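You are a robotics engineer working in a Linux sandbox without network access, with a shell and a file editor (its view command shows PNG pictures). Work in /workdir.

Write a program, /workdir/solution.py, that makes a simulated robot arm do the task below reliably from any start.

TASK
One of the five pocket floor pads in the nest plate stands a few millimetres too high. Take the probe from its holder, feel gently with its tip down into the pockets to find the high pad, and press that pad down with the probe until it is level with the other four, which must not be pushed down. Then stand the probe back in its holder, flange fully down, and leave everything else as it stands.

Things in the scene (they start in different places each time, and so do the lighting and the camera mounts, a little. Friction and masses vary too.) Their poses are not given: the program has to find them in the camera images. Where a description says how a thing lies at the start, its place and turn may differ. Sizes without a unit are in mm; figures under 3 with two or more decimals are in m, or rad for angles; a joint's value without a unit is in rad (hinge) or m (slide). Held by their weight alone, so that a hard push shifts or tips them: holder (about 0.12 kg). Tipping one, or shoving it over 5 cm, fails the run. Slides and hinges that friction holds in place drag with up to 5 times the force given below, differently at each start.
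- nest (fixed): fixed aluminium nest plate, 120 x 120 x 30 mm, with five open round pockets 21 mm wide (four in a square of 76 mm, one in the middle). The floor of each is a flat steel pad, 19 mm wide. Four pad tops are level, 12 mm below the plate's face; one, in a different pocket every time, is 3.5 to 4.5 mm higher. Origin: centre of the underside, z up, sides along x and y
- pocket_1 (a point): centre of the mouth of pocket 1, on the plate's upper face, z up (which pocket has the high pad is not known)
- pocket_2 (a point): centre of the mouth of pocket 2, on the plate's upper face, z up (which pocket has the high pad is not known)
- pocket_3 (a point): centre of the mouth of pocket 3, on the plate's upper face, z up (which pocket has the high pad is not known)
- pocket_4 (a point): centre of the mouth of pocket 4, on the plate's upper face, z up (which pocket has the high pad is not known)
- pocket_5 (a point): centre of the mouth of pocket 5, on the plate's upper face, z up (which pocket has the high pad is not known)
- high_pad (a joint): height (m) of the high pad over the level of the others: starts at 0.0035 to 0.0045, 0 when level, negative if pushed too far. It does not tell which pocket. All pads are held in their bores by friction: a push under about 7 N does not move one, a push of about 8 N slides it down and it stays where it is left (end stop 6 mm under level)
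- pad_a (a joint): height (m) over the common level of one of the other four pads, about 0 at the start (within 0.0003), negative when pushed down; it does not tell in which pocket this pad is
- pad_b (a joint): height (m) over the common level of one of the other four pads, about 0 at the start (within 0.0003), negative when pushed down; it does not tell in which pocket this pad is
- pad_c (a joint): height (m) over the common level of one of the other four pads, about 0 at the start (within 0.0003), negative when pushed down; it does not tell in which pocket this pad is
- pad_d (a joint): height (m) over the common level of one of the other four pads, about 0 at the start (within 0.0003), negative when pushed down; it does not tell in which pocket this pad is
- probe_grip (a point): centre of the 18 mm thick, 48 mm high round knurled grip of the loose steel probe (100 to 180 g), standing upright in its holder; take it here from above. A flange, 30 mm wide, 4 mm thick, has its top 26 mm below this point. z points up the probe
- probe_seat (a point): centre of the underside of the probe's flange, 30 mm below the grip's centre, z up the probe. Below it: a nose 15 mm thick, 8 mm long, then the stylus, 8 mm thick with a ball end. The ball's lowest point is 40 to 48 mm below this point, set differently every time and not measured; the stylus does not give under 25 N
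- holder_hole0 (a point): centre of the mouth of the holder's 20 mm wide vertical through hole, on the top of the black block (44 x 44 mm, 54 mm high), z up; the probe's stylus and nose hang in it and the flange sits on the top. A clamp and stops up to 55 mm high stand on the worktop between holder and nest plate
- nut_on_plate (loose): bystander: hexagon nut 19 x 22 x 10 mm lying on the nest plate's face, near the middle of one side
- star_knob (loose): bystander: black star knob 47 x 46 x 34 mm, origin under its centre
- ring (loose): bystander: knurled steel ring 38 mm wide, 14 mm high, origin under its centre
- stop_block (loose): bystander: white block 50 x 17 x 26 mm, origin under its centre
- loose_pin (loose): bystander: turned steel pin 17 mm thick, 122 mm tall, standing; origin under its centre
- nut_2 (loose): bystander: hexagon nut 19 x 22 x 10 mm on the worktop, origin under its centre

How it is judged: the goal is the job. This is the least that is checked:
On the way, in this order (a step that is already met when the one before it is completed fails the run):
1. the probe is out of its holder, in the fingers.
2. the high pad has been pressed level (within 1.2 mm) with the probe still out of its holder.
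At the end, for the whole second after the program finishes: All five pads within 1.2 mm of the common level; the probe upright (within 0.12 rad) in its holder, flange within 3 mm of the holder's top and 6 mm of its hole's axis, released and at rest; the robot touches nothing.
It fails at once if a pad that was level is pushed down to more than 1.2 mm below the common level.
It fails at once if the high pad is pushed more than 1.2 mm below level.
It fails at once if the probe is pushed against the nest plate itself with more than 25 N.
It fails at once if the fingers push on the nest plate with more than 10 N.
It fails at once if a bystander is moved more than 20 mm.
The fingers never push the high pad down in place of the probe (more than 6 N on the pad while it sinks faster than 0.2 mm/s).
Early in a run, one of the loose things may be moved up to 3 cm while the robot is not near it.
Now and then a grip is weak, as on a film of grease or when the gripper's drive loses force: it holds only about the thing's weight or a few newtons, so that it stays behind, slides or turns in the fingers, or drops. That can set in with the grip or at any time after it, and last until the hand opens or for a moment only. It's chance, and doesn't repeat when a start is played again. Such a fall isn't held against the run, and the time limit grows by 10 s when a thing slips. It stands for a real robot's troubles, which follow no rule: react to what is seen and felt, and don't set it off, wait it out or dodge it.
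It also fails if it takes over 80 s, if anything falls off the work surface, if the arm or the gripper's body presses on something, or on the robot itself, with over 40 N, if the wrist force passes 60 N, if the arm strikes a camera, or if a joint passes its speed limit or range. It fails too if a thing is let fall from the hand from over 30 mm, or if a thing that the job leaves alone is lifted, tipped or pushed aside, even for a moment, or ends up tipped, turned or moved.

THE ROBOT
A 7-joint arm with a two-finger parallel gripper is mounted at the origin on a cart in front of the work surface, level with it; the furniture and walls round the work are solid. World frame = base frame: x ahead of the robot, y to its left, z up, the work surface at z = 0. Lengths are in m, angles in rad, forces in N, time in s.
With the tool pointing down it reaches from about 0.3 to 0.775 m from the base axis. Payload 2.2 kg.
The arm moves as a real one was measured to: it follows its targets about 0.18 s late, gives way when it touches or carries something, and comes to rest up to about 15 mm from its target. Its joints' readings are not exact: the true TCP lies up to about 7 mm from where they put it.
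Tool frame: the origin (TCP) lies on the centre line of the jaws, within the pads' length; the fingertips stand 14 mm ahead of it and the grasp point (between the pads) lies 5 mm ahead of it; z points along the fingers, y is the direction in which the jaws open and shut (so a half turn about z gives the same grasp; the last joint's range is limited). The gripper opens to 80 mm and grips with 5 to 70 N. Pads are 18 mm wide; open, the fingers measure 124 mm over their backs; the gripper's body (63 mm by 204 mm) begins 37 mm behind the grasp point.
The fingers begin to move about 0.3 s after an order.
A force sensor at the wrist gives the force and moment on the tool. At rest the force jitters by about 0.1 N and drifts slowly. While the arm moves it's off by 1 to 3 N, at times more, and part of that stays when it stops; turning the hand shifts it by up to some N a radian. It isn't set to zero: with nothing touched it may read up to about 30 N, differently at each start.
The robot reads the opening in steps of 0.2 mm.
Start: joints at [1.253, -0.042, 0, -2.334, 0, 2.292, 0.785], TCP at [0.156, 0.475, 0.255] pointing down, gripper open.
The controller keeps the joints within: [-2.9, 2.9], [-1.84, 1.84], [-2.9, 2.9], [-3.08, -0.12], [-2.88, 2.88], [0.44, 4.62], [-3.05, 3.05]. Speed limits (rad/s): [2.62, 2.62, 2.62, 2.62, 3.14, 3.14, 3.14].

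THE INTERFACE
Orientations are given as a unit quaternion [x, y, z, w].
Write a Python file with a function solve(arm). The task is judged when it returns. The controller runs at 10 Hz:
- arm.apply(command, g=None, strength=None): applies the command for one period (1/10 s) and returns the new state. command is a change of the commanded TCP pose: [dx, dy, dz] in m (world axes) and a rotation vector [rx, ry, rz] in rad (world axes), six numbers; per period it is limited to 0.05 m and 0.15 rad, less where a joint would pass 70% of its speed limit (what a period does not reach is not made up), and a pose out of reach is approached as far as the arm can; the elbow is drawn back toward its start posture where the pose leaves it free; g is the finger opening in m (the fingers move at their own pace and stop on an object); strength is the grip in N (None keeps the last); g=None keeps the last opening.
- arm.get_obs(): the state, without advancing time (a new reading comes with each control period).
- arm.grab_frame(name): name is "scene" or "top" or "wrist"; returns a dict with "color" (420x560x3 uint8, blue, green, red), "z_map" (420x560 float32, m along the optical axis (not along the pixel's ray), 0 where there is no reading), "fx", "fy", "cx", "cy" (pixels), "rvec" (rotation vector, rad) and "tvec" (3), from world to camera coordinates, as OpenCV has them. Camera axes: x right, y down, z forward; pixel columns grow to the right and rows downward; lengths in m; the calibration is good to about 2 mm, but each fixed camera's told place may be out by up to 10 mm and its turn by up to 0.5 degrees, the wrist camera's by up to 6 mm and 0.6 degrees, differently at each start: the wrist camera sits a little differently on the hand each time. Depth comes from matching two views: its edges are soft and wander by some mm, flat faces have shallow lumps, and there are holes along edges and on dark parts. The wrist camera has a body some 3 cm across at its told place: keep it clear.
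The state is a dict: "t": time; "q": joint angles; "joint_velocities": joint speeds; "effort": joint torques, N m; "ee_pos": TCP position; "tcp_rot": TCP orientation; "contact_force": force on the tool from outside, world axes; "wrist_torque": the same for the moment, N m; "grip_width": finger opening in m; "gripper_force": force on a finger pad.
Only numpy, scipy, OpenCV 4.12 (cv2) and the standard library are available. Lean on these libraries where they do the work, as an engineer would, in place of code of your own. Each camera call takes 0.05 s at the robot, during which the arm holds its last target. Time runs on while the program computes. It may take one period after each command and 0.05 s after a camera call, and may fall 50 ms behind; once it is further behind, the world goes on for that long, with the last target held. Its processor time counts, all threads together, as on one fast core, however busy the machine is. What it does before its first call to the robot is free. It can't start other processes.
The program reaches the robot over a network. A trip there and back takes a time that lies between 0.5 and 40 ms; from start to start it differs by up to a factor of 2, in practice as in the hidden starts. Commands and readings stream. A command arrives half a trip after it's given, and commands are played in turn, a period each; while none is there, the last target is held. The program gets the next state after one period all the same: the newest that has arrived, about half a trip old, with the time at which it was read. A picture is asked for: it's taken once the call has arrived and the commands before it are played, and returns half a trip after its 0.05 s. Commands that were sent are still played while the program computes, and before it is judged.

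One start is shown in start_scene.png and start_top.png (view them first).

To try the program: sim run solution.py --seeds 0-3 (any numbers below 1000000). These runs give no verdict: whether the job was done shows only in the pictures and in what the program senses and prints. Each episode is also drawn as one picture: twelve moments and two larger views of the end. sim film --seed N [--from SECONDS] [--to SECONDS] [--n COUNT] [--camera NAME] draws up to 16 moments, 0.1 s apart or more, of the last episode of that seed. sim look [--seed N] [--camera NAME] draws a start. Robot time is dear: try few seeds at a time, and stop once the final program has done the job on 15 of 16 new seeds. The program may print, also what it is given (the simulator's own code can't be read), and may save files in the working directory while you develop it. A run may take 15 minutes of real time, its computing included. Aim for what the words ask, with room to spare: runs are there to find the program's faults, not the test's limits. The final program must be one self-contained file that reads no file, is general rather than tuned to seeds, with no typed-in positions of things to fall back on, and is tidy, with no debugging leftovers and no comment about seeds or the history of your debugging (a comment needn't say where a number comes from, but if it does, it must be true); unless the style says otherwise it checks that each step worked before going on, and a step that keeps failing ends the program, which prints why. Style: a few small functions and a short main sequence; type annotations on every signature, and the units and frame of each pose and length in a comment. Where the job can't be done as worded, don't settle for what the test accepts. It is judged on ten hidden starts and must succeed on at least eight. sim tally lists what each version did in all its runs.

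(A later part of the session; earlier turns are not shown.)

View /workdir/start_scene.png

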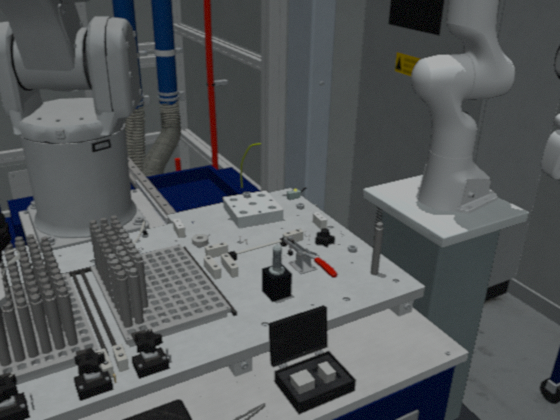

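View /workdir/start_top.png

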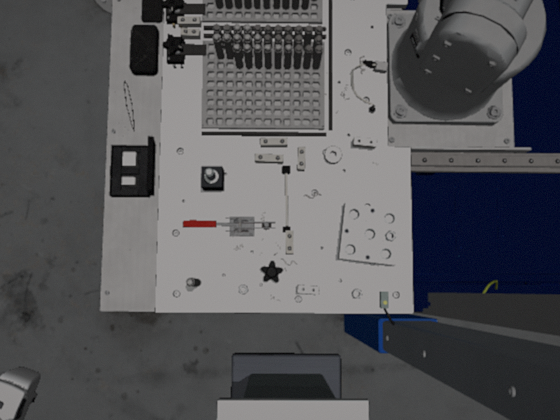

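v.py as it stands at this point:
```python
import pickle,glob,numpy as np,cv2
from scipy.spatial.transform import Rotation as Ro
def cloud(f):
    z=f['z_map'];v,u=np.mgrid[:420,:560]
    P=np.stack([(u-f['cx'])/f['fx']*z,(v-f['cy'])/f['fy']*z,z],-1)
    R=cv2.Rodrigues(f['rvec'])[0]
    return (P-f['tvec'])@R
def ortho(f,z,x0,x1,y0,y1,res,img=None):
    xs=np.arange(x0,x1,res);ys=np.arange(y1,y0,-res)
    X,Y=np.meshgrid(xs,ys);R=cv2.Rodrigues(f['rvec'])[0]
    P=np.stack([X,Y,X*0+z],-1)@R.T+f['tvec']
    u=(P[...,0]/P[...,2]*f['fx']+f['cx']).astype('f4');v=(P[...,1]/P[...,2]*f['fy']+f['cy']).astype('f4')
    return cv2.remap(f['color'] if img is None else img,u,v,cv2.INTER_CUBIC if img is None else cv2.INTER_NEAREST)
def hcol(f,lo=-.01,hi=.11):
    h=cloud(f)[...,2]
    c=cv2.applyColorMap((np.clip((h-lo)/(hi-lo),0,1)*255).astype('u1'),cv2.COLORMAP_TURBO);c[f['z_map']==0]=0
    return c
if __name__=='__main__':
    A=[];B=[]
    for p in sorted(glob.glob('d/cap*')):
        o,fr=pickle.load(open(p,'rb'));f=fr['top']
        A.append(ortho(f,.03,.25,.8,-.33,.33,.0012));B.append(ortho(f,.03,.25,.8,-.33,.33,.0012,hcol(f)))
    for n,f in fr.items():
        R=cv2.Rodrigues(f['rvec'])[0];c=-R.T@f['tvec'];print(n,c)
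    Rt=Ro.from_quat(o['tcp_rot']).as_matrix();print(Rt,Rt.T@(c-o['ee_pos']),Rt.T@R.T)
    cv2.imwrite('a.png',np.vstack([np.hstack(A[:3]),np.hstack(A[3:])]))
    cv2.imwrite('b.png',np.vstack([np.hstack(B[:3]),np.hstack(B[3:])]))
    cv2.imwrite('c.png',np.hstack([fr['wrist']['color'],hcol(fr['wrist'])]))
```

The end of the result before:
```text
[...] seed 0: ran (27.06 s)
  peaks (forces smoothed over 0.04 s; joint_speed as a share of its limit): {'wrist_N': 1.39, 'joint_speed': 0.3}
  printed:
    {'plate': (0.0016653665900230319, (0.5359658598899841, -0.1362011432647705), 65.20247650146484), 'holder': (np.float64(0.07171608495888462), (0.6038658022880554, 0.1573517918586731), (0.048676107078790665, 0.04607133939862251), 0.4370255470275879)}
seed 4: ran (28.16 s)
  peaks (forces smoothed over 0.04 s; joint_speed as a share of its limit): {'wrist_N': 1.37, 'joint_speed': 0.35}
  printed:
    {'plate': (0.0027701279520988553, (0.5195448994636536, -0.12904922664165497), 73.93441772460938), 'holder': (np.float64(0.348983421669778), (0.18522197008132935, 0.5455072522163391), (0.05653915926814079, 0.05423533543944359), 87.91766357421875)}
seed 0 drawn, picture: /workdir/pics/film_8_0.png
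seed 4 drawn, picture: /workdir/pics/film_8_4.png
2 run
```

```bash
cd /workdir; cat > v2.py <<'E'
from v import *
for p in sorted(glob.glob('d/ex1*')):
    L,F,top=pickle.load(open(p,'rb'))
    if F['h22'][1]['ee_pos'][0]>.4: break
print(p)
A=[F[n][0]['color'] for n in F];B=[hcol(F[n][0]) for n in F]
cv2.imwrite('a.png',np.vstack([np.hstack(A[:3]),np.hstack(A[3:])]))
cv2.imwrite('b.png',np.vstack([np.hstack(B[:3]),np.hstack(B[3:])]))
np.set_printoptions(precision=2,suppress=True,linewidth=200)
for l in L: print('%.2f'%l['t'],l['tag'],l['cmd']*1e3,(l['ee_pos']-l['cmd'])*1e3,np.degrees((Ro.from_quat(l['tcp_rot'])*Ro.from_quat(l['cq']).inv()).as_rotvec()),l['contact_force'])
E
python3 v2.py
```

View /workdir/a.png

View /workdir/b.png

```text
d/ex1_1799217599238.pkl
0.15  [158.28 473.92 255.44] [-1.9   1.36  0.16] [ 0.   -0.    0.31] [  3.94   7.84 -12.97]
0.25  [163.99 469.87 254.99] [-7.04  5.23  0.61] [0.   0.   1.15] [  3.53   7.73 -12.99]
0.35  [173.4  463.18 254.24] [-13.44  10.91   1.35] [0.01 0.01 2.3 ] [  3.21   9.02 -12.36]
0.45  [186.34 453.98 253.21] [-19.14  17.48   2.27] [0.   0.03 3.49] [  3.5    8.28 -12.11]
0.55  [202.6  442.43 251.91] [-23.73  23.59   2.4 ] [-0.12  0.12  4.62] [  3.05   8.58 -13.98]
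0.65  [221.9  428.72 250.38] [-27.51  28.62   1.6 ] [-0.38  0.29  5.62] [  2.96   9.57 -12.75]
0.75  [243.91 413.09 248.63] [-30.93  32.45   0.83] [-0.64  0.53  6.45] [  1.68   7.25 -12.09]
0.85  [268.24 395.8  246.69] [-34.07  35.4    0.8 ] [-0.75  0.75  7.14] [  3.82   6.83 -12.8 ]
0.95  [294.49 377.15 244.61] [-36.85  37.57   1.32] [-0.67  0.89  7.7 ] [  2.95   6.95 -13.87]
1.05  [322.21 357.46 242.4 ] [-39.26  38.82   1.99] [-0.52  0.99  8.15] [  3.8    8.36 -12.64]
1.15  [350.91 337.07 240.12] [-41.61  38.75   3.31] [-0.3   1.01  8.49] [  4.86   8.22 -13.23]
1.25  [380.12 316.32 237.8 ] [-44.31  37.11   5.71] [-0.01  0.92  8.74] [  3.83   8.22 -12.79]
1.35  [409.32 295.57 235.47] [-47.92  33.63   7.17] [0.27 0.74 8.9 ] [  3.64   8.98 -14.78]
1.45  [438.03 275.17 233.19] [-51.45  29.45   7.41] [0.36 0.5  8.98] [  3.96   5.84 -13.15]
1.55  [465.74 255.48 230.99] [-53.13  25.93   7.79] [0.2 0.2 9. ] [  4.03   8.31 -12.65]
1.65  [491.99 236.83 228.9 ] [-52.97  23.27   8.28] [-0.01 -0.08  8.84] [  4.73   8.36 -11.48]
1.75  [516.33 219.55 226.96] [-51.24  21.38   8.44] [ 0.   -0.34  8.44] [  4.56   8.37 -13.43]
1.85  [538.33 203.91 225.21] [-48.    19.41   8.  ] [ 0.06 -0.65  7.88] [  5.63   7.02 -13.56]
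1.95  [557.63 190.2  223.68] [-43.8   16.85   7.02] [ 0.05 -0.9   7.19] [  6.52   7.1  -13.55]
2.05  [573.89 178.65 222.38] [-39.15  13.73   5.86] [-0.05 -0.94  6.41] [  6.38   7.16 -12.87]
2.15  [586.83 169.45 221.35] [-33.78  10.19   4.83] [-0.17 -0.91  5.54] [  4.29   7.72 -13.63]
2.25  [596.24 162.77 220.61] [-27.62   6.01   3.92] [-0.33 -0.87  4.59] [  5.41   6.85 -12.22]
2.35  [601.95 158.71 220.15] [-20.75   1.22   3.05] [-0.51 -0.83  3.56] [  5.24   6.69 -13.37]
2.45  [603.87 157.35 220.  ] [-13.47  -3.39   2.07] [-0.67 -0.78  2.5 ] [  4.96   7.34 -13.31]
2.55  [603.87 157.35 220.  ] [-7.83 -6.08  1.11] [-0.75 -0.72  1.7 ] [  4.98   6.63 -13.11]
2.65  [603.87 157.35 220.  ] [-5.27 -5.92  0.44] [-0.66 -0.65  1.32] [  5.28   6.92 -13.11]
2.75  [603.87 157.35 220.  ] [-4.51 -4.44  0.21] [-0.48 -0.59  1.14] [  4.64   7.34 -13.42]
2.85  [603.87 157.35 220.  ] [-4.37 -3.01  0.26] [-0.27 -0.54  1.03] [  4.49   6.72 -12.88]
2.95  [603.87 157.35 220.  ] [-4.23 -2.15  0.18] [-0.07 -0.5   0.93] [  4.79   7.15 -12.89]
3.05  [603.87 157.35 220.  ] [-4.12 -1.74 -0.02] [ 0.12 -0.45  0.84] [  4.81   6.89 -12.93]
3.15  [603.87 157.35 220.  ] [-4.02 -1.51 -0.26] [ 0.3  -0.39  0.75] [  4.97   6.95 -13.51]
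3.25  [603.87 157.35 220.  ] [-3.95 -1.24 -0.49] [ 0.48 -0.34  0.68] [  4.88   6.81 -12.8 ]
3.40  [603.87 157.35 213.32] [-3.91 -0.84  5.87] [ 0.7  -0.26  0.59] [  4.58   6.84 -12.8 ]
3.50  [603.87 157.35 195.82] [-4.21 -0.62 22.06] [ 0.8  -0.11  0.55] [  4.78   7.38 -12.36]
3.60  [603.87 157.35 174.18] [-4.57 -0.57 37.56] [0.76 0.24 0.55] [  3.76   7.14 -12.62]
3.70  [603.87 157.35 156.68] [-3.14 -0.53 41.49] [0.58 0.35 0.55] [  4.52   6.54 -11.64]
3.80  [603.87 157.35 150.  ] [-1.53 -0.57 28.8 ] [0.28 0.44 0.57] [  5.22   6.58 -12.46]
3.90  [603.87 157.35 150.  ] [-0.9  -0.7  10.34] [-0.    0.62  0.6 ] [  5.03   6.5  -15.14]
4.00  [603.87 157.35 150.  ] [-0.95 -0.74 -0.76] [-0.1   0.78  0.62] [  3.88   7.59 -14.44]
4.10  [603.87 157.35 150.  ] [-0.93 -0.51 -3.56] [0.   0.81 0.58] [  4.41   6.96 -13.55]
4.20  [603.87 157.35 150.  ] [-0.63 -0.36 -3.36] [0.16 0.76 0.52] [  4.69   7.17 -12.73]
4.30  [603.87 157.35 150.  ] [-0.49 -0.42 -3.5 ] [0.23 0.75 0.49] [  4.77   7.14 -12.87]
4.40  [603.87 157.35 150.  ] [-0.44 -0.47 -3.67] [0.25 0.75 0.48] [  4.4    7.23 -12.9 ]
4.50  [603.87 157.35 150.  ] [-0.44 -0.43 -3.84] [0.26 0.76 0.48] [  4.82   7.15 -13.  ]
4.60  [603.87 157.35 150.  ] [-0.45 -0.38 -3.89] [0.26 0.76 0.48] [  4.76   7.26 -13.07]
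4.76  [603.87 157.35 150.  ] [-0.44 -0.34 -3.85] [ 0.26  0.76 -0.27] [  4.64   7.   -13.21]
4.86  [603.87 157.35 150.  ] [-0.47 -0.23 -3.8 ] [ 0.21  0.76 -2.38] [  4.64   6.82 -13.19]
4.96  [603.87 157.35 150.  ] [-0.59  0.28 -3.77] [ 0.03  0.73 -5.47] [  4.63   7.03 -12.97]
5.06  [603.87 157.35 150.  ] [-0.83  1.18 -3.78] [-0.15  0.69 -8.26] [  4.65   6.66 -13.46]
5.16  [603.87 157.35 150.  ] [-0.99  1.85 -3.82] [ -0.25   0.66 -10.38] [  3.53   6.52 -14.07]
5.26  [603.87 157.35 150.  ] [-1.    2.01 -3.84] [ -0.3    0.64 -11.81] [  4.82   6.54 -12.76]
5.36  [603.87 157.35 150.  ] [-0.92  1.84 -3.84] [ -0.32   0.63 -12.51] [  4.46   7.44 -12.5 ]
5.46  [603.87 157.35 150.  ] [-0.8  1.6 -3.8] [ -0.32   0.62 -12.44] [  3.93   6.93 -12.68]
5.56  [603.87 157.35 150.  ] [-0.71  1.44 -3.74] [ -0.31   0.61 -11.63] [  4.75   7.49 -12.19]
5.66  [603.87 157.35 150.  ] [-0.63  1.35 -3.66] [ -0.27   0.61 -10.14] [  4.81   7.68 -12.74]
5.76  [603.87 157.35 150.  ] [-0.56  1.32 -3.58] [-0.22  0.61 -8.07] [  4.56   7.04 -12.79]
5.86  [603.87 157.35 150.  ] [-0.5   1.28 -3.5 ] [-0.16  0.62 -5.57] [  4.47   7.47 -12.93]
5.96  [603.87 157.35 150.  ] [-0.45  1.23 -3.43] [-0.1   0.62 -3.55] [  4.56   7.7  -13.02]
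6.06  [603.87 157.35 150.  ] [-0.42  1.21 -3.39] [-0.06  0.63 -2.55] [  4.47   7.71 -12.99]
6.16  [603.87 157.35 150.  ] [-0.41  1.22 -3.37] [-0.05  0.62 -2.09] [  4.25   7.81 -13.04]
6.26  [603.87 157.35 150.  ] [-0.41  1.23 -3.36] [-0.05  0.62 -1.88] [  4.24   7.65 -13.1 ]
6.36  [603.87 157.35 150.  ] [-0.41  1.23 -3.35] [-0.05  0.62 -1.77] [  4.43   7.69 -13.23]
6.46  [603.87 157.35 150.  ] [-0.4   1.23 -3.35] [-0.05  0.62 -1.72] [  4.37   7.6  -13.22]
6.56  [603.87 157.35 150.  ] [-0.4   1.24 -3.35] [-0.05  0.62 -1.68] [  4.34   7.45 -13.27]
6.66  [603.87 157.35 150.  ] [-0.4   1.24 -3.34] [-0.05  0.62 -1.66] [  4.38   7.84 -13.  ]
6.81  [603.87 157.35 150.51] [-0.4   1.24 -3.85] [-0.05  0.62 -0.86] [  4.49   7.49 -13.12]
6.91  [603.87 157.35 152.01] [-0.34  1.22 -5.2 ] [-0.03  0.6   1.42] [  4.08   7.92 -13.12]
7.01  [603.87 157.35 154.39] [-0.13  1.1  -6.98] [-0.01  0.55  4.76] [  4.2    7.63 -12.93]
7.11  [603.87 157.35 157.5 ] [ 0.55  0.13 -8.7 ] [-0.02  0.42  7.6 ] [  3.95   8.36 -12.84]
7.21  [603.87 157.35 161.12] [  1.69  -1.65 -10.06] [-0.11  0.19  9.78] [  4.08   7.8  -12.89]
7.31  [603.87 157.35 165.  ] [  2.95  -3.04 -10.95] [-0.26 -0.11 11.26] [  4.73   7.56 -13.08]
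7.41  [603.87 157.35 168.88] [  3.63  -3.33 -11.41] [-0.3  -0.33 11.98] [  4.01   8.03 -12.73]
7.51  [603.87 157.35 172.5 ] [  3.58  -3.1  -11.3 ] [-0.32 -0.39 11.92] [  4.19   7.88 -13.34]
7.61  [603.87 157.35 175.61] [  3.27  -2.77 -10.54] [-0.34 -0.41 11.12] [  4.46   7.39 -13.6 ]
7.71  [603.87 157.35 177.99] [ 2.94 -2.58 -9.22] [-0.37 -0.42  9.63] [  4.3    7.99 -13.12]
7.81  [603.87 157.35 179.49] [ 2.66 -2.54 -7.58] [-0.39 -0.43  7.56] [  5.1    7.57 -13.3 ]
7.91  [603.87 157.35 180.  ] [ 2.43 -2.55 -5.78] [-0.42 -0.44  5.05] [  4.47   7.96 -12.37]
8.01  [603.87 157.35 180.  ] [ 2.28 -2.52 -4.46] [-0.45 -0.45  3.02] [  4.36   6.79 -12.89]
8.11  [603.87 157.35 180.  ] [ 2.21 -2.49 -4.06] [-0.44 -0.44  2.  ] [  4.84   7.06 -12.84]
8.21  [603.01 153.67 180.  ] [ 3.03  1.16 -4.07] [-0.44 -0.44  1.53] [  4.46   7.33 -12.67]
8.31  [600.5  142.82 180.  ] [ 5.67 11.47 -4.05] [-0.47 -0.44  1.35] [  4.32   7.4  -12.86]
8.41  [596.46 125.33 180.  ] [10.53 25.32 -3.94] [-0.56 -0.45  1.03] [  4.49   7.94 -12.61]
8.51  [591.08 102.09 180.  ] [16.07 38.69 -4.07] [-0.69 -0.33  0.18] [  4.58   9.9  -13.01]
8.61  [584.65  74.26 180.  ] [20.34 48.43 -4.49] [-0.89  0.04 -0.58] [  4.79   7.13 -14.22]
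8.71  [577.47  43.24 180.  ] [23.55 53.73 -4.53] [-1.08  0.46 -1.01] [  4.9    6.61 -11.62]
8.81  [569.92  10.58 180.  ] [25.97 55.24 -4.1 ] [-1.21  0.67 -1.27] [  5.45   7.87 -13.88]
8.91  [562.36 -22.09 180.  ] [26.87 53.78 -3.63] [-1.3   0.78 -1.43] [  4.55   6.26 -12.51]
9.01  [555.19 -53.11 180.  ] [26.07 49.98 -3.2 ] [-1.37  0.87 -1.52] [  5.12   6.95 -11.69]
9.11  [548.75 -80.94 180.  ] [23.86 44.18 -2.83] [-1.42  0.96 -1.55] [  3.47   6.33 -12.84]
9.21  [ 543.37 -104.18  180.  ] [20.66 36.61 -2.49] [-1.44  1.02 -1.54] [  3.35   5.01 -14.34]
9.31  [ 539.33 -121.67  180.  ] [16.93 27.55 -2.21] [-1.4   1.07 -1.51] [  4.27   5.35 -13.63]
9.41  [ 536.82 -132.52  180.  ] [13.06 17.24 -2.03] [-1.32  1.1  -1.46] [  3.78   6.   -11.41]
9.51  [ 535.97 -136.2   180.  ] [ 9.36  6.04 -1.96] [-1.24  1.11 -1.39] [  3.87   6.28 -13.21]
9.61  [ 535.97 -136.2   180.  ] [ 6.76 -2.31 -1.95] [-1.21  1.12 -1.3 ] [  5.31   5.81 -12.1 ]
9.71  [ 535.97 -136.2   180.  ] [ 5.83 -5.11 -2.01] [-1.2   1.12 -1.21] [  4.46   6.42 -13.23]
9.81  [ 535.97 -136.2   180.  ] [ 5.95 -4.45 -2.13] [-1.16  1.11 -1.11] [  4.5    6.56 -13.  ]
9.91  [ 535.97 -136.2   180.  ] [ 6.37 -2.81 -2.26] [-1.09  1.1  -0.96] [  4.44   7.12 -13.04]
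10.01  [ 535.97 -136.2   180.  ] [ 6.65 -1.79 -2.36] [-1.01  1.07 -0.87] [  4.45   7.07 -13.06]
10.11  [ 535.97 -136.2   180.  ] [ 6.73 -1.52 -2.45] [-0.93  1.05 -0.86] [  4.35   7.05 -12.85]
10.21  [ 535.97 -136.2   180.  ] [ 6.71 -1.62 -2.48] [-0.86  1.03 -0.89] [  4.52   7.07 -13.  ]
10.31  [ 535.97 -136.2   180.  ] [ 6.69 -1.71 -2.49] [-0.78  1.01 -0.92] [  4.58   6.64 -13.1 ]
10.46  [ 535.97 -136.2   175.23] [ 6.71 -1.68  2.26] [-0.68  0.98 -0.95] [  4.74   6.83 -12.64]
10.56  [ 535.97 -136.2   162.73] [ 6.36 -1.45 13.92] [-0.64  0.9  -0.95] [  4.86   6.96 -12.29]
10.66  [ 535.97 -136.2   147.27] [ 4.84 -0.85 25.98] [-0.63  0.74 -0.94] [  5.45   6.22 -11.7 ]
10.76  [ 535.97 -136.2   134.77] [ 3.02 -0.31 30.12] [-0.67  0.61 -0.91] [  3.82   6.23 -11.27]
10.86  [ 535.97 -136.2   130.  ] [ 1.58 -0.01 22.24] [-0.76  0.63 -0.87] [  3.99   6.39 -13.1 ]
10.96  [ 535.97 -136.2   130.  ] [0.82 0.07 9.92] [-0.82  0.78 -0.83] [  5.41   7.06 -14.17]
11.06  [ 535.97 -136.2   130.  ] [0.51 0.05 2.22] [-0.83  0.91 -0.81] [  5.03   7.01 -13.65]
11.16  [ 535.97 -136.2   130.  ] [ 0.48  0.06 -0.13] [-0.79  0.92 -0.82] [  4.11   7.08 -13.54]
11.26  [ 535.97 -136.2   130.  ] [ 0.64  0.02 -0.14] [-0.73  0.86 -0.84] [  4.28   6.66 -12.83]
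11.36  [ 535.97 -136.2   130.  ] [ 0.74  0.03 -0.16] [-0.68  0.82 -0.86] [  4.23   7.   -13.06]
11.46  [ 535.97 -136.2   130.  ] [ 0.78  0.1  -0.2 ] [-0.62  0.8  -0.88] [  4.69   6.87 -13.09]
11.56  [ 535.97 -136.2   130.  ] [ 0.81  0.19 -0.24] [-0.57  0.78 -0.89] [  4.39   6.84 -12.89]
11.66  [ 535.97 -136.2   130.  ] [ 0.84  0.29 -0.29] [-0.51  0.77 -0.9 ] [  4.45   6.89 -12.81]
11.81 slowdown [ 535.97 -136.2   129.5 ] [0.87 0.39 0.15] [-0.44  0.75 -0.91] [  4.5    7.   -13.08]
11.91 slowdown [ 535.97 -136.2   129.  ] [0.92 0.44 0.64] [-0.4   0.73 -0.92] [  4.51   6.88 -12.77]
12.01 slowdown [ 535.97 -136.2   128.5 ] [0.97 0.54 1.11] [-0.36  0.71 -0.93] [  4.7    6.71 -13.4 ]
12.11 slowdown [ 535.97 -136.2   128.  ] [1.04 0.62 1.6 ] [-0.31  0.69 -0.94] [  4.73   6.88 -13.09]
12.21 slowdown [ 535.97 -136.2   127.5 ] [1.1  0.69 2.08] [-0.27  0.66 -0.94] [  4.37   6.92 -12.85]
12.31 slowdown [ 535.97 -136.2   127.  ] [1.17 0.74 2.58] [-0.23  0.64 -0.96] [  4.49   7.03 -12.99]
12.41 slowdown [ 535.97 -136.2   126.5 ] [1.22 0.79 3.06] [-0.19  0.62 -0.96] [  4.26   7.2  -13.13]
12.51 slowdown [ 535.97 -136.2   126.  ] [1.28 0.85 3.55] [-0.15  0.6  -0.97] [  4.68   7.37 -13.14]
12.61 slowdown [ 535.97 -136.2   125.5 ] [1.34 0.89 4.05] [-0.11  0.57 -0.98] [  4.61   7.09 -12.93]
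12.71 slowdown [ 535.97 -136.2   125.  ] [1.39 0.95 4.54] [-0.08  0.55 -0.99] [  4.74   7.08 -12.94]
12.81 slowdown [ 535.97 -136.2   124.5 ] [1.46 0.99 4.95] [-0.04  0.53 -0.99] [  4.93   7.59 -13.  ]
12.91 slowdown [ 535.97 -136.2   124.  ] [1.49 1.04 5.14] [-0.01  0.52 -1.  ] [  4.68   6.91 -13.05]
13.01 slowdown [ 535.97 -136.2   123.5 ] [1.5  1.07 5.16] [ 0.02  0.51 -1.01] [  4.98   6.7  -12.82]
13.11 slowdown [ 535.97 -136.2   123.  ] [1.5  1.1  5.09] [ 0.05  0.51 -1.02] [  4.85   7.25 -13.01]
13.21 slowdown [ 535.97 -136.2   122.5 ] [1.5  1.15 5.02] [ 0.07  0.51 -1.02] [  4.81   6.93 -12.78]
13.31 slowdown [ 535.97 -136.2   122.  ] [1.51 1.19 4.97] [ 0.1   0.5  -1.03] [  4.75   6.91 -13.03]
13.41 slowdown [ 535.97 -136.2   121.5 ] [1.53 1.24 4.97] [ 0.12  0.49 -1.03] [  4.52   6.82 -12.98]
13.51 slowdown [ 535.97 -136.2   121.  ] [1.53 1.26 4.97] [ 0.15  0.49 -1.04] [  4.41   7.21 -12.85]
13.61 slowdown [ 535.97 -136.2   120.5 ] [1.54 1.3  4.98] [ 0.17  0.48 -1.04] [  4.57   7.19 -12.84]
13.71 slowdown [ 535.97 -136.2   120.  ] [1.54 1.32 4.98] [ 0.19  0.48 -1.05] [  4.46   6.86 -12.8 ]
13.81 slowdown [ 535.97 -136.2   119.5 ] [1.56 1.36 4.98] [ 0.21  0.47 -1.05] [  4.25   6.94 -12.84]
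13.91 slowdown [ 535.97 -136.2   119.  ] [1.56 1.38 4.98] [ 0.23  0.47 -1.06] [  4.47   7.02 -12.59]
14.01 slowdown [ 535.97 -136.2   118.5 ] [1.56 1.41 4.98] [ 0.25  0.46 -1.06] [  4.31   7.18 -12.66]
14.11 slowdown [ 535.97 -136.2   118.  ] [1.56 1.43 4.97] [ 0.27  0.46 -1.07] [  4.48   7.25 -12.64]
14.21 slowdown [ 535.97 -136.2   117.5 ] [1.57 1.46 4.97] [ 0.29  0.45 -1.07] [  4.64   7.08 -12.58]
14.31 slowdown [ 535.97 -136.2   117.  ] [1.58 1.49 4.97] [ 0.3   0.45 -1.07] [  4.5    7.13 -12.73]
14.41 slowdown [ 535.97 -136.2   116.5 ] [1.57 1.51 4.97] [ 0.32  0.45 -1.08] [  4.55   7.07 -12.82]
14.51 slowdown [ 535.97 -136.2   116.  ] [1.58 1.53 4.97] [ 0.33  0.44 -1.08] [  4.65   7.24 -12.53]
14.61 slowdown [ 535.97 -136.2   115.5 ] [1.57 1.56 4.96] [ 0.35  0.44 -1.08] [  4.54   6.84 -12.8 ]
14.71 slowdown [ 535.97 -136.2   115.  ] [1.57 1.57 4.97] [ 0.36  0.43 -1.08] [  4.66   6.98 -12.92]
14.81 slowdown [ 535.97 -136.2   115.  ] [1.56 1.57 4.47] [ 0.36  0.43 -1.07] [  4.88   7.2  -12.8 ]
14.91 slowdown [ 535.97 -136.2   115.  ] [1.54 1.56 4.09] [ 0.36  0.44 -1.06] [  4.44   7.   -13.13]
15.01 slowdown [ 535.97 -136.2   115.  ] [1.52 1.55 3.93] [ 0.37  0.44 -1.05] [  4.41   6.98 -12.93]
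15.11 slowdown [ 535.97 -136.2   115.  ] [1.53 1.53 3.92] [ 0.37  0.44 -1.03] [  4.82   7.12 -13.21]
15.21 slowdown [ 535.97 -136.2   115.  ] [1.53 1.51 3.92] [ 0.37  0.44 -1.02] [  4.55   6.91 -13.12]
15.31 slowdown [ 535.97 -136.2   115.  ] [1.53 1.51 3.91] [ 0.37  0.43 -1.  ] [  4.56   7.03 -12.96]
15.41 slowdown [ 535.97 -136.2   115.  ] [1.52 1.5  3.91] [ 0.37  0.43 -0.99] [  4.71   6.83 -12.73]
15.51 slowdown [ 535.97 -136.2   115.  ] [1.52 1.49 3.9 ] [ 0.37  0.43 -0.98] [  4.57   6.83 -13.09]
15.61 slowdown [ 535.97 -136.2   115.  ] [1.52 1.48 3.9 ] [ 0.38  0.43 -0.97] [  4.39   6.83 -13.03]
15.71 slowdown [ 535.97 -136.2   115.  ] [1.52 1.47 3.9 ] [ 0.38  0.43 -0.95] [  4.76   7.14 -12.81]
15.81 slowup [ 535.97 -136.2   115.5 ] [1.51 1.46 3.39] [ 0.38  0.43 -0.94] [  4.63   6.65 -12.92]
15.91 slowup [ 535.97 -136.2   116.  ] [1.51 1.46 2.89] [ 0.38  0.43 -0.93] [  4.54   7.26 -13.05]
16.01 slowup [ 535.97 -136.2   116.5 ] [1.51 1.45 2.39] [ 0.38  0.43 -0.92] [  4.6    7.1  -12.85]
16.11 slowup [ 535.97 -136.2   117.  ] [1.51 1.44 1.89] [ 0.38  0.43 -0.91] [  4.58   6.89 -13.18]
16.21 slowup [ 535.97 -136.2   117.5 ] [1.5  1.44 1.38] [ 0.38  0.44 -0.9 ] [  4.47   6.96 -13.03]
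16.31 slowup [ 535.97 -136.2   118.  ] [1.5  1.43 0.89] [ 0.38  0.43 -0.89] [  4.57   6.69 -12.9 ]
16.41 slowup [ 535.97 -136.2   118.5 ] [1.5  1.44 0.38] [ 0.38  0.44 -0.88] [  4.49   6.96 -12.88]
16.51 slowup [ 535.97 -136.2   119.  ] [ 1.5   1.43 -0.12] [ 0.38  0.44 -0.87] [  4.51   7.11 -12.99]
16.61 slowup [ 535.97 -136.2   119.5 ] [ 1.5   1.42 -0.62] [ 0.38  0.44 -0.86] [  4.78   7.09 -13.18]
16.71 slowup [ 535.97 -136.2   120.  ] [ 1.5   1.44 -1.13] [ 0.39  0.44 -0.85] [  4.83   7.15 -12.78]
16.81 slowup [ 535.97 -136.2   120.5 ] [ 1.49  1.42 -1.63] [ 0.39  0.44 -0.84] [  4.34   7.3  -13.06]
16.91 slowup [ 535.97 -136.2   121.  ] [ 1.49  1.42 -2.14] [ 0.39  0.44 -0.84] [  4.83   7.   -12.88]
17.01 slowup [ 535.97 -136.2   121.5 ] [ 1.49  1.43 -2.63] [ 0.39  0.44 -0.83] [  4.76   7.02 -13.  ]
17.11 slowup [ 535.97 -136.2   122.  ] [ 1.49  1.42 -3.14] [ 0.39  0.44 -0.82] [  4.56   7.14 -12.77]
17.21 slowup [ 535.97 -136.2   122.5 ] [ 1.48  1.43 -3.64] [ 0.39  0.44 -0.81] [  4.82   7.06 -13.13]
17.31 slowup [ 535.97 -136.2   123.  ] [ 1.49  1.43 -4.14] [ 0.39  0.44 -0.81] [  4.45   7.01 -13.04]
17.41 slowup [ 535.97 -136.2   123.5 ] [ 1.5   1.42 -4.61] [ 0.39  0.43 -0.8 ] [  4.83   7.08 -13.15]
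17.51 slowup [ 535.97 -136.2   124.  ] [ 1.57  1.41 -4.92] [ 0.39  0.41 -0.79] [  4.62   6.72 -13.21]
17.61 slowup [ 535.97 -136.2   124.5 ] [ 1.72  1.37 -5.02] [ 0.38  0.37 -0.79] [  4.38   7.41 -13.19]
17.71 slowup [ 535.97 -136.2   125.  ] [ 1.91  1.33 -5.02] [ 0.37  0.32 -0.78] [  4.07   6.82 -13.27]
17.81 slowup [ 535.97 -136.2   125.5 ] [ 2.1   1.27 -5.  ] [ 0.36  0.27 -0.78] [  4.44   7.16 -13.18]
17.91 slowup [ 535.97 -136.2   126.  ] [ 2.29  1.24 -5.  ] [ 0.35  0.22 -0.77] [  4.42   7.32 -13.24]
18.01 slowup [ 535.97 -136.2   126.5 ] [ 2.47  1.2  -5.03] [ 0.34  0.17 -0.77] [  4.48   7.12 -12.87]
18.11 slowup [ 535.97 -136.2   127.  ] [ 2.63  1.16 -5.08] [ 0.33  0.13 -0.76] [  4.66   7.2  -13.05]
18.21 slowup [ 535.97 -136.2   127.5 ] [ 2.8   1.13 -5.13] [ 0.32  0.08 -0.75] [  4.21   7.07 -13.2 ]
18.31 slowup [ 535.97 -136.2   128.  ] [ 2.98  1.08 -5.16] [ 0.31  0.03 -0.75] [  4.62   6.78 -12.73]
18.41 slowup [ 535.97 -136.2   128.5 ] [ 3.14  1.05 -5.21] [ 0.3  -0.01 -0.75] [  4.66   6.88 -12.9 ]
18.51 slowup [ 535.97 -136.2   129.  ] [ 3.3   1.02 -5.25] [ 0.29 -0.06 -0.74] [  4.53   7.12 -12.89]
18.61 slowup [ 535.97 -136.2   129.5 ] [ 3.48  0.97 -5.28] [ 0.28 -0.1  -0.74] [  4.4    6.94 -12.92]
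18.71 slowup [ 535.97 -136.2   130.  ] [ 3.65  0.93 -5.32] [ 0.27 -0.15 -0.73] [  4.65   7.24 -12.85]
18.81 slowx [ 536.47 -136.2   130.  ] [ 3.31  0.91 -4.87] [ 0.26 -0.2  -0.73] [  4.79   7.34 -12.78]
18.91 slowx [ 536.97 -136.2   130.  ] [ 2.94  0.92 -4.55] [ 0.25 -0.23 -0.72] [  4.87   6.93 -13.04]
19.01 slowx [ 537.47 -136.2   130.  ] [ 2.49  1.   -4.46] [ 0.26 -0.24 -0.71] [  4.59   6.89 -13.3 ]
19.11 slowx [ 537.97 -136.2   130.  ] [ 2.03  1.13 -4.45] [ 0.26 -0.24 -0.7 ] [  4.76   6.71 -12.91]
19.21 slowx [ 538.47 -136.2   130.  ] [ 1.56  1.26 -4.46] [ 0.26 -0.24 -0.68] [  4.63   6.92 -13.19]
19.31 slowx [ 538.97 -136.2   130.  ] [ 1.09  1.38 -4.46] [ 0.26 -0.24 -0.67] [  4.67   6.96 -13.07]
19.41 slowx [ 539.47 -136.2   130.  ] [ 0.62  1.5  -4.46] [ 0.27 -0.24 -0.65] [  4.52   7.03 -13.  ]
19.51 slowx [ 539.97 -136.2   130.  ] [ 0.14  1.61 -4.46] [ 0.27 -0.24 -0.64] [  4.74   6.81 -13.04]
19.61 slowx [ 540.47 -136.2   130.  ] [-0.33  1.71 -4.46] [ 0.27 -0.24 -0.63] [  4.81   7.2  -13.27]
19.71 slowx [ 540.97 -136.2   130.  ] [-0.8   1.82 -4.46] [ 0.27 -0.24 -0.62] [  4.55   7.12 -12.78]
19.81 slowx [ 541.47 -136.2   130.  ] [-1.27  1.93 -4.45] [ 0.27 -0.24 -0.61] [  5.04   7.12 -13.11]
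19.91 slowx [ 541.97 -136.2   130.  ] [-1.67  2.02 -4.4 ] [ 0.28 -0.25 -0.59] [  4.7    6.97 -13.09]
20.01 slowx [ 542.47 -136.2   130.  ] [-1.9   2.07 -4.2 ] [ 0.27 -0.28 -0.58] [  4.53   7.18 -13.2 ]
20.11 slowx [ 542.97 -136.2   130.  ] [-2.02  2.09 -3.92] [ 0.26 -0.33 -0.57] [  5.05   6.85 -12.93]
20.21 slowx [ 543.47 -136.2   130.  ] [-2.13  2.1  -3.62] [ 0.25 -0.37 -0.56] [  4.54   7.28 -12.93]
20.31 slowx [ 543.97 -136.2   130.  ] [-2.23  2.11 -3.31] [ 0.25 -0.42 -0.55] [  4.52   7.43 -13.04]
20.41 slowx [ 544.47 -136.2   130.  ] [-2.34  2.13 -3.02] [ 0.24 -0.46 -0.53] [  4.47   7.36 -12.9 ]
20.51 slowx [ 544.97 -136.2   130.  ] [-2.47  2.15 -2.74] [ 0.23 -0.5  -0.52] [  4.76   7.04 -13.18]
20.61 slowx [ 545.47 -136.2   130.  ] [-2.65  2.18 -2.45] [ 0.23 -0.51 -0.51] [  4.93   7.07 -13.01]
20.71 slowx [ 545.97 -136.2   130.  ] [-2.82  2.2  -2.14] [ 0.23 -0.52 -0.5 ] [  4.88   7.24 -13.37]
20.81 slowx [ 546.47 -136.2   130.  ] [-2.99  2.22 -1.83] [ 0.23 -0.53 -0.49] [  4.46   7.03 -13.11]
20.91 slowx [ 546.97 -136.2   130.  ] [-3.16  2.26 -1.52] [ 0.24 -0.54 -0.48] [  4.62   7.08 -13.15]
21.01 slowx [ 547.47 -136.2   130.  ] [-3.34  2.27 -1.21] [ 0.24 -0.55 -0.47] [  4.37   7.19 -13.04]
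21.11 slowx [ 547.97 -136.2   130.  ] [-3.52  2.29 -0.9 ] [ 0.24 -0.56 -0.46] [  4.8    6.92 -12.67]
21.21 slowx [ 548.47 -136.2   130.  ] [-3.69  2.31 -0.59] [ 0.24 -0.57 -0.45] [  4.57   6.94 -12.96]
21.31 slowx [ 548.97 -136.2   130.  ] [-3.87  2.33 -0.28] [ 0.24 -0.58 -0.44] [  4.31   7.12 -13.2 ]
21.41 slowx [ 549.47 -136.2   130.  ] [-4.05  2.35  0.03] [ 0.24 -0.59 -0.43] [  4.29   7.68 -12.57]
21.51 slowx [ 549.97 -136.2   130.  ] [-4.23  2.38  0.34] [ 0.24 -0.59 -0.42] [  4.4    7.43 -13.14]
21.61 slowx [ 550.47 -136.2   130.  ] [-4.41  2.39  0.66] [ 0.25 -0.6  -0.41] [  4.49   7.35 -13.19]
21.71 slowx [ 550.97 -136.2   130.  ] [-4.59  2.41  0.97] [ 0.25 -0.61 -0.4 ] [  4.56   7.18 -13.29]
21.81 slowy [ 550.97 -135.7   130.  ] [-4.27  1.94  1.27] [ 0.25 -0.62 -0.39] [  4.69   7.27 -13.11]
21.91 slowy [ 550.97 -135.2   130.  ] [-4.05  1.59  1.45] [ 0.25 -0.63 -0.38] [  4.74   7.14 -12.77]
22.01 slowy [ 550.97 -134.7   130.  ] [-3.96  1.4   1.48] [ 0.27 -0.63 -0.35] [  4.63   7.37 -12.89]
22.11 slowy [ 550.97 -134.2   130.  ] [-3.88  1.27  1.47] [ 0.28 -0.63 -0.31] [  4.71   7.1  -12.99]
22.21 slowy [ 550.97 -133.7   130.  ] [-3.79  1.14  1.48] [ 0.29 -0.63 -0.28] [  4.82   7.03 -13.22]
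22.31 slowy [ 550.97 -133.2   130.  ] [-3.71  1.02  1.47] [ 0.3  -0.63 -0.25] [  4.65   7.22 -13.06]
22.41 slowy [ 550.97 -132.7   130.  ] [-3.64  0.86  1.45] [ 0.32 -0.63 -0.21] [  4.78   7.27 -13.05]
22.51 slowy [ 550.97 -132.2   130.  ] [-3.55  0.71  1.46] [ 0.33 -0.63 -0.18] [  4.6    7.41 -12.8 ]
22.61 slowy [ 550.97 -131.7   130.  ] [-3.47  0.56  1.46] [ 0.34 -0.63 -0.15] [  4.2    7.17 -12.86]
22.71 slowy [ 550.97 -131.2   130.  ] [-3.4   0.42  1.45] [ 0.35 -0.63 -0.12] [  5.01   7.22 -12.93]
22.81 slowy [ 550.97 -130.7   130.  ] [-3.32  0.27  1.44] [ 0.36 -0.63 -0.08] [  4.41   7.09 -13.01]
22.91 slowy [ 550.97 -130.2   130.  ] [-3.23  0.12  1.45] [ 0.37 -0.64 -0.05] [  4.46   7.45 -12.84]
23.01 slowy [ 550.97 -129.7   130.  ] [-3.15 -0.03  1.45] [ 0.39 -0.64 -0.02] [  4.42   7.36 -12.81]
23.11 slowy [ 550.97 -129.2   130.  ] [-3.08 -0.18  1.44] [ 0.4  -0.64  0.01] [  4.62   7.01 -12.92]
23.21 slowy [ 550.97 -128.7   130.  ] [-3.   -0.33  1.43] [ 0.41 -0.64  0.05] [  4.59   7.16 -13.03]
23.31 slowy [ 550.97 -128.2   130.  ] [-2.92 -0.48  1.44] [ 0.42 -0.64  0.08] [  4.48   7.32 -13.02]
23.41 slowy [ 550.97 -127.7   130.  ] [-2.85 -0.64  1.43] [ 0.43 -0.64  0.11] [  4.45   7.07 -12.84]
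23.51 slowy [ 550.97 -127.2   130.  ] [-2.77 -0.8   1.43] [ 0.44 -0.64  0.14] [  4.6    7.29 -12.84]
23.61 slowy [ 550.97 -126.7   130.  ] [-2.69 -0.94  1.43] [ 0.46 -0.65  0.17] [  4.68   7.08 -13.02]
23.71 slowy [ 550.97 -126.2   130.  ] [-2.62 -1.11  1.42] [ 0.47 -0.65  0.21] [  4.35   6.9  -12.96]
23.81 slowy [ 550.97 -125.7   130.  ] [-2.55 -1.26  1.42] [ 0.48 -0.65  0.24] [  4.6    7.03 -12.95]
23.91 slowy [ 550.97 -125.2   130.  ] [-2.47 -1.42  1.42] [ 0.49 -0.65  0.27] [  4.85   6.72 -12.93]
24.01 slowy [ 550.97 -124.7   130.  ] [-2.4  -1.56  1.41] [ 0.5  -0.65  0.3 ] [  4.21   6.9  -12.8 ]
24.11 slowy [ 550.97 -124.2   130.  ] [-2.32 -1.72  1.41] [ 0.51 -0.65  0.33] [  4.81   7.24 -12.92]
24.21 slowy [ 550.97 -123.7   130.  ] [-2.25 -1.87  1.41] [ 0.53 -0.65  0.36] [  4.68   6.98 -13.14]
24.31 slowy [ 550.97 -123.2   130.  ] [-2.17 -2.02  1.41] [ 0.54 -0.65  0.37] [  4.64   6.76 -13.1 ]
24.41 slowy [ 550.97 -122.7   130.  ] [-2.09 -2.16  1.42] [ 0.55 -0.66  0.37] [  4.59   7.08 -12.87]
24.51 slowy [ 550.97 -122.2   130.  ] [-2.01 -2.27  1.4 ] [ 0.56 -0.66  0.37] [  4.53   6.57 -12.75]
24.61 slowy [ 550.97 -121.7   130.  ] [-1.92 -2.35  1.4 ] [ 0.57 -0.66  0.37] [  4.94   7.16 -12.66]
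24.71 slowy [ 550.97 -121.2   130.  ] [-1.82 -2.4   1.4 ] [ 0.57 -0.66  0.36] [  4.39   6.92 -12.97]
24.81  [ 550.97 -121.2   130.  ] [-1.71 -1.9   1.4 ] [ 0.58 -0.65  0.37] [  4.1    7.22 -12.91]
24.91  [ 550.97 -121.2   130.  ] [-1.64 -1.56  1.4 ] [ 0.58 -0.65  0.37] [  4.2    7.22 -12.85]
25.01  [ 550.97 -121.2   130.  ] [-1.61 -1.44  1.41] [ 0.58 -0.65  0.37] [  4.2    7.14 -12.76]
25.11  [ 550.97 -121.2   130.  ] [-1.6  -1.43  1.4 ] [ 0.58 -0.65  0.37] [  4.43   7.06 -13.22]
25.21  [ 550.97 -121.2   130.  ] [-1.61 -1.44  1.4 ] [ 0.58 -0.65  0.37] [  4.51   7.23 -12.66]
25.31  [ 550.97 -121.2   130.  ] [-1.61 -1.43  1.4 ] [ 0.58 -0.65  0.37] [  4.6    6.99 -12.66]
25.41  [ 550.97 -121.2   130.  ] [-1.61 -1.44  1.41] [ 0.58 -0.65  0.37] [  4.43   7.33 -13.02]
25.51  [ 550.97 -121.2   130.  ] [-1.61 -1.43  1.4 ] [ 0.58 -0.65  0.37] [  4.56   6.96 -12.78]
25.61  [ 550.97 -121.2   130.  ] [-1.61 -1.43  1.39] [ 0.58 -0.65  0.37] [  4.61   7.07 -12.92]
25.71  [ 550.97 -121.2   130.  ] [-1.61 -1.44  1.4 ] [ 0.58 -0.65  0.37] [  4.23   6.99 -13.08]
```

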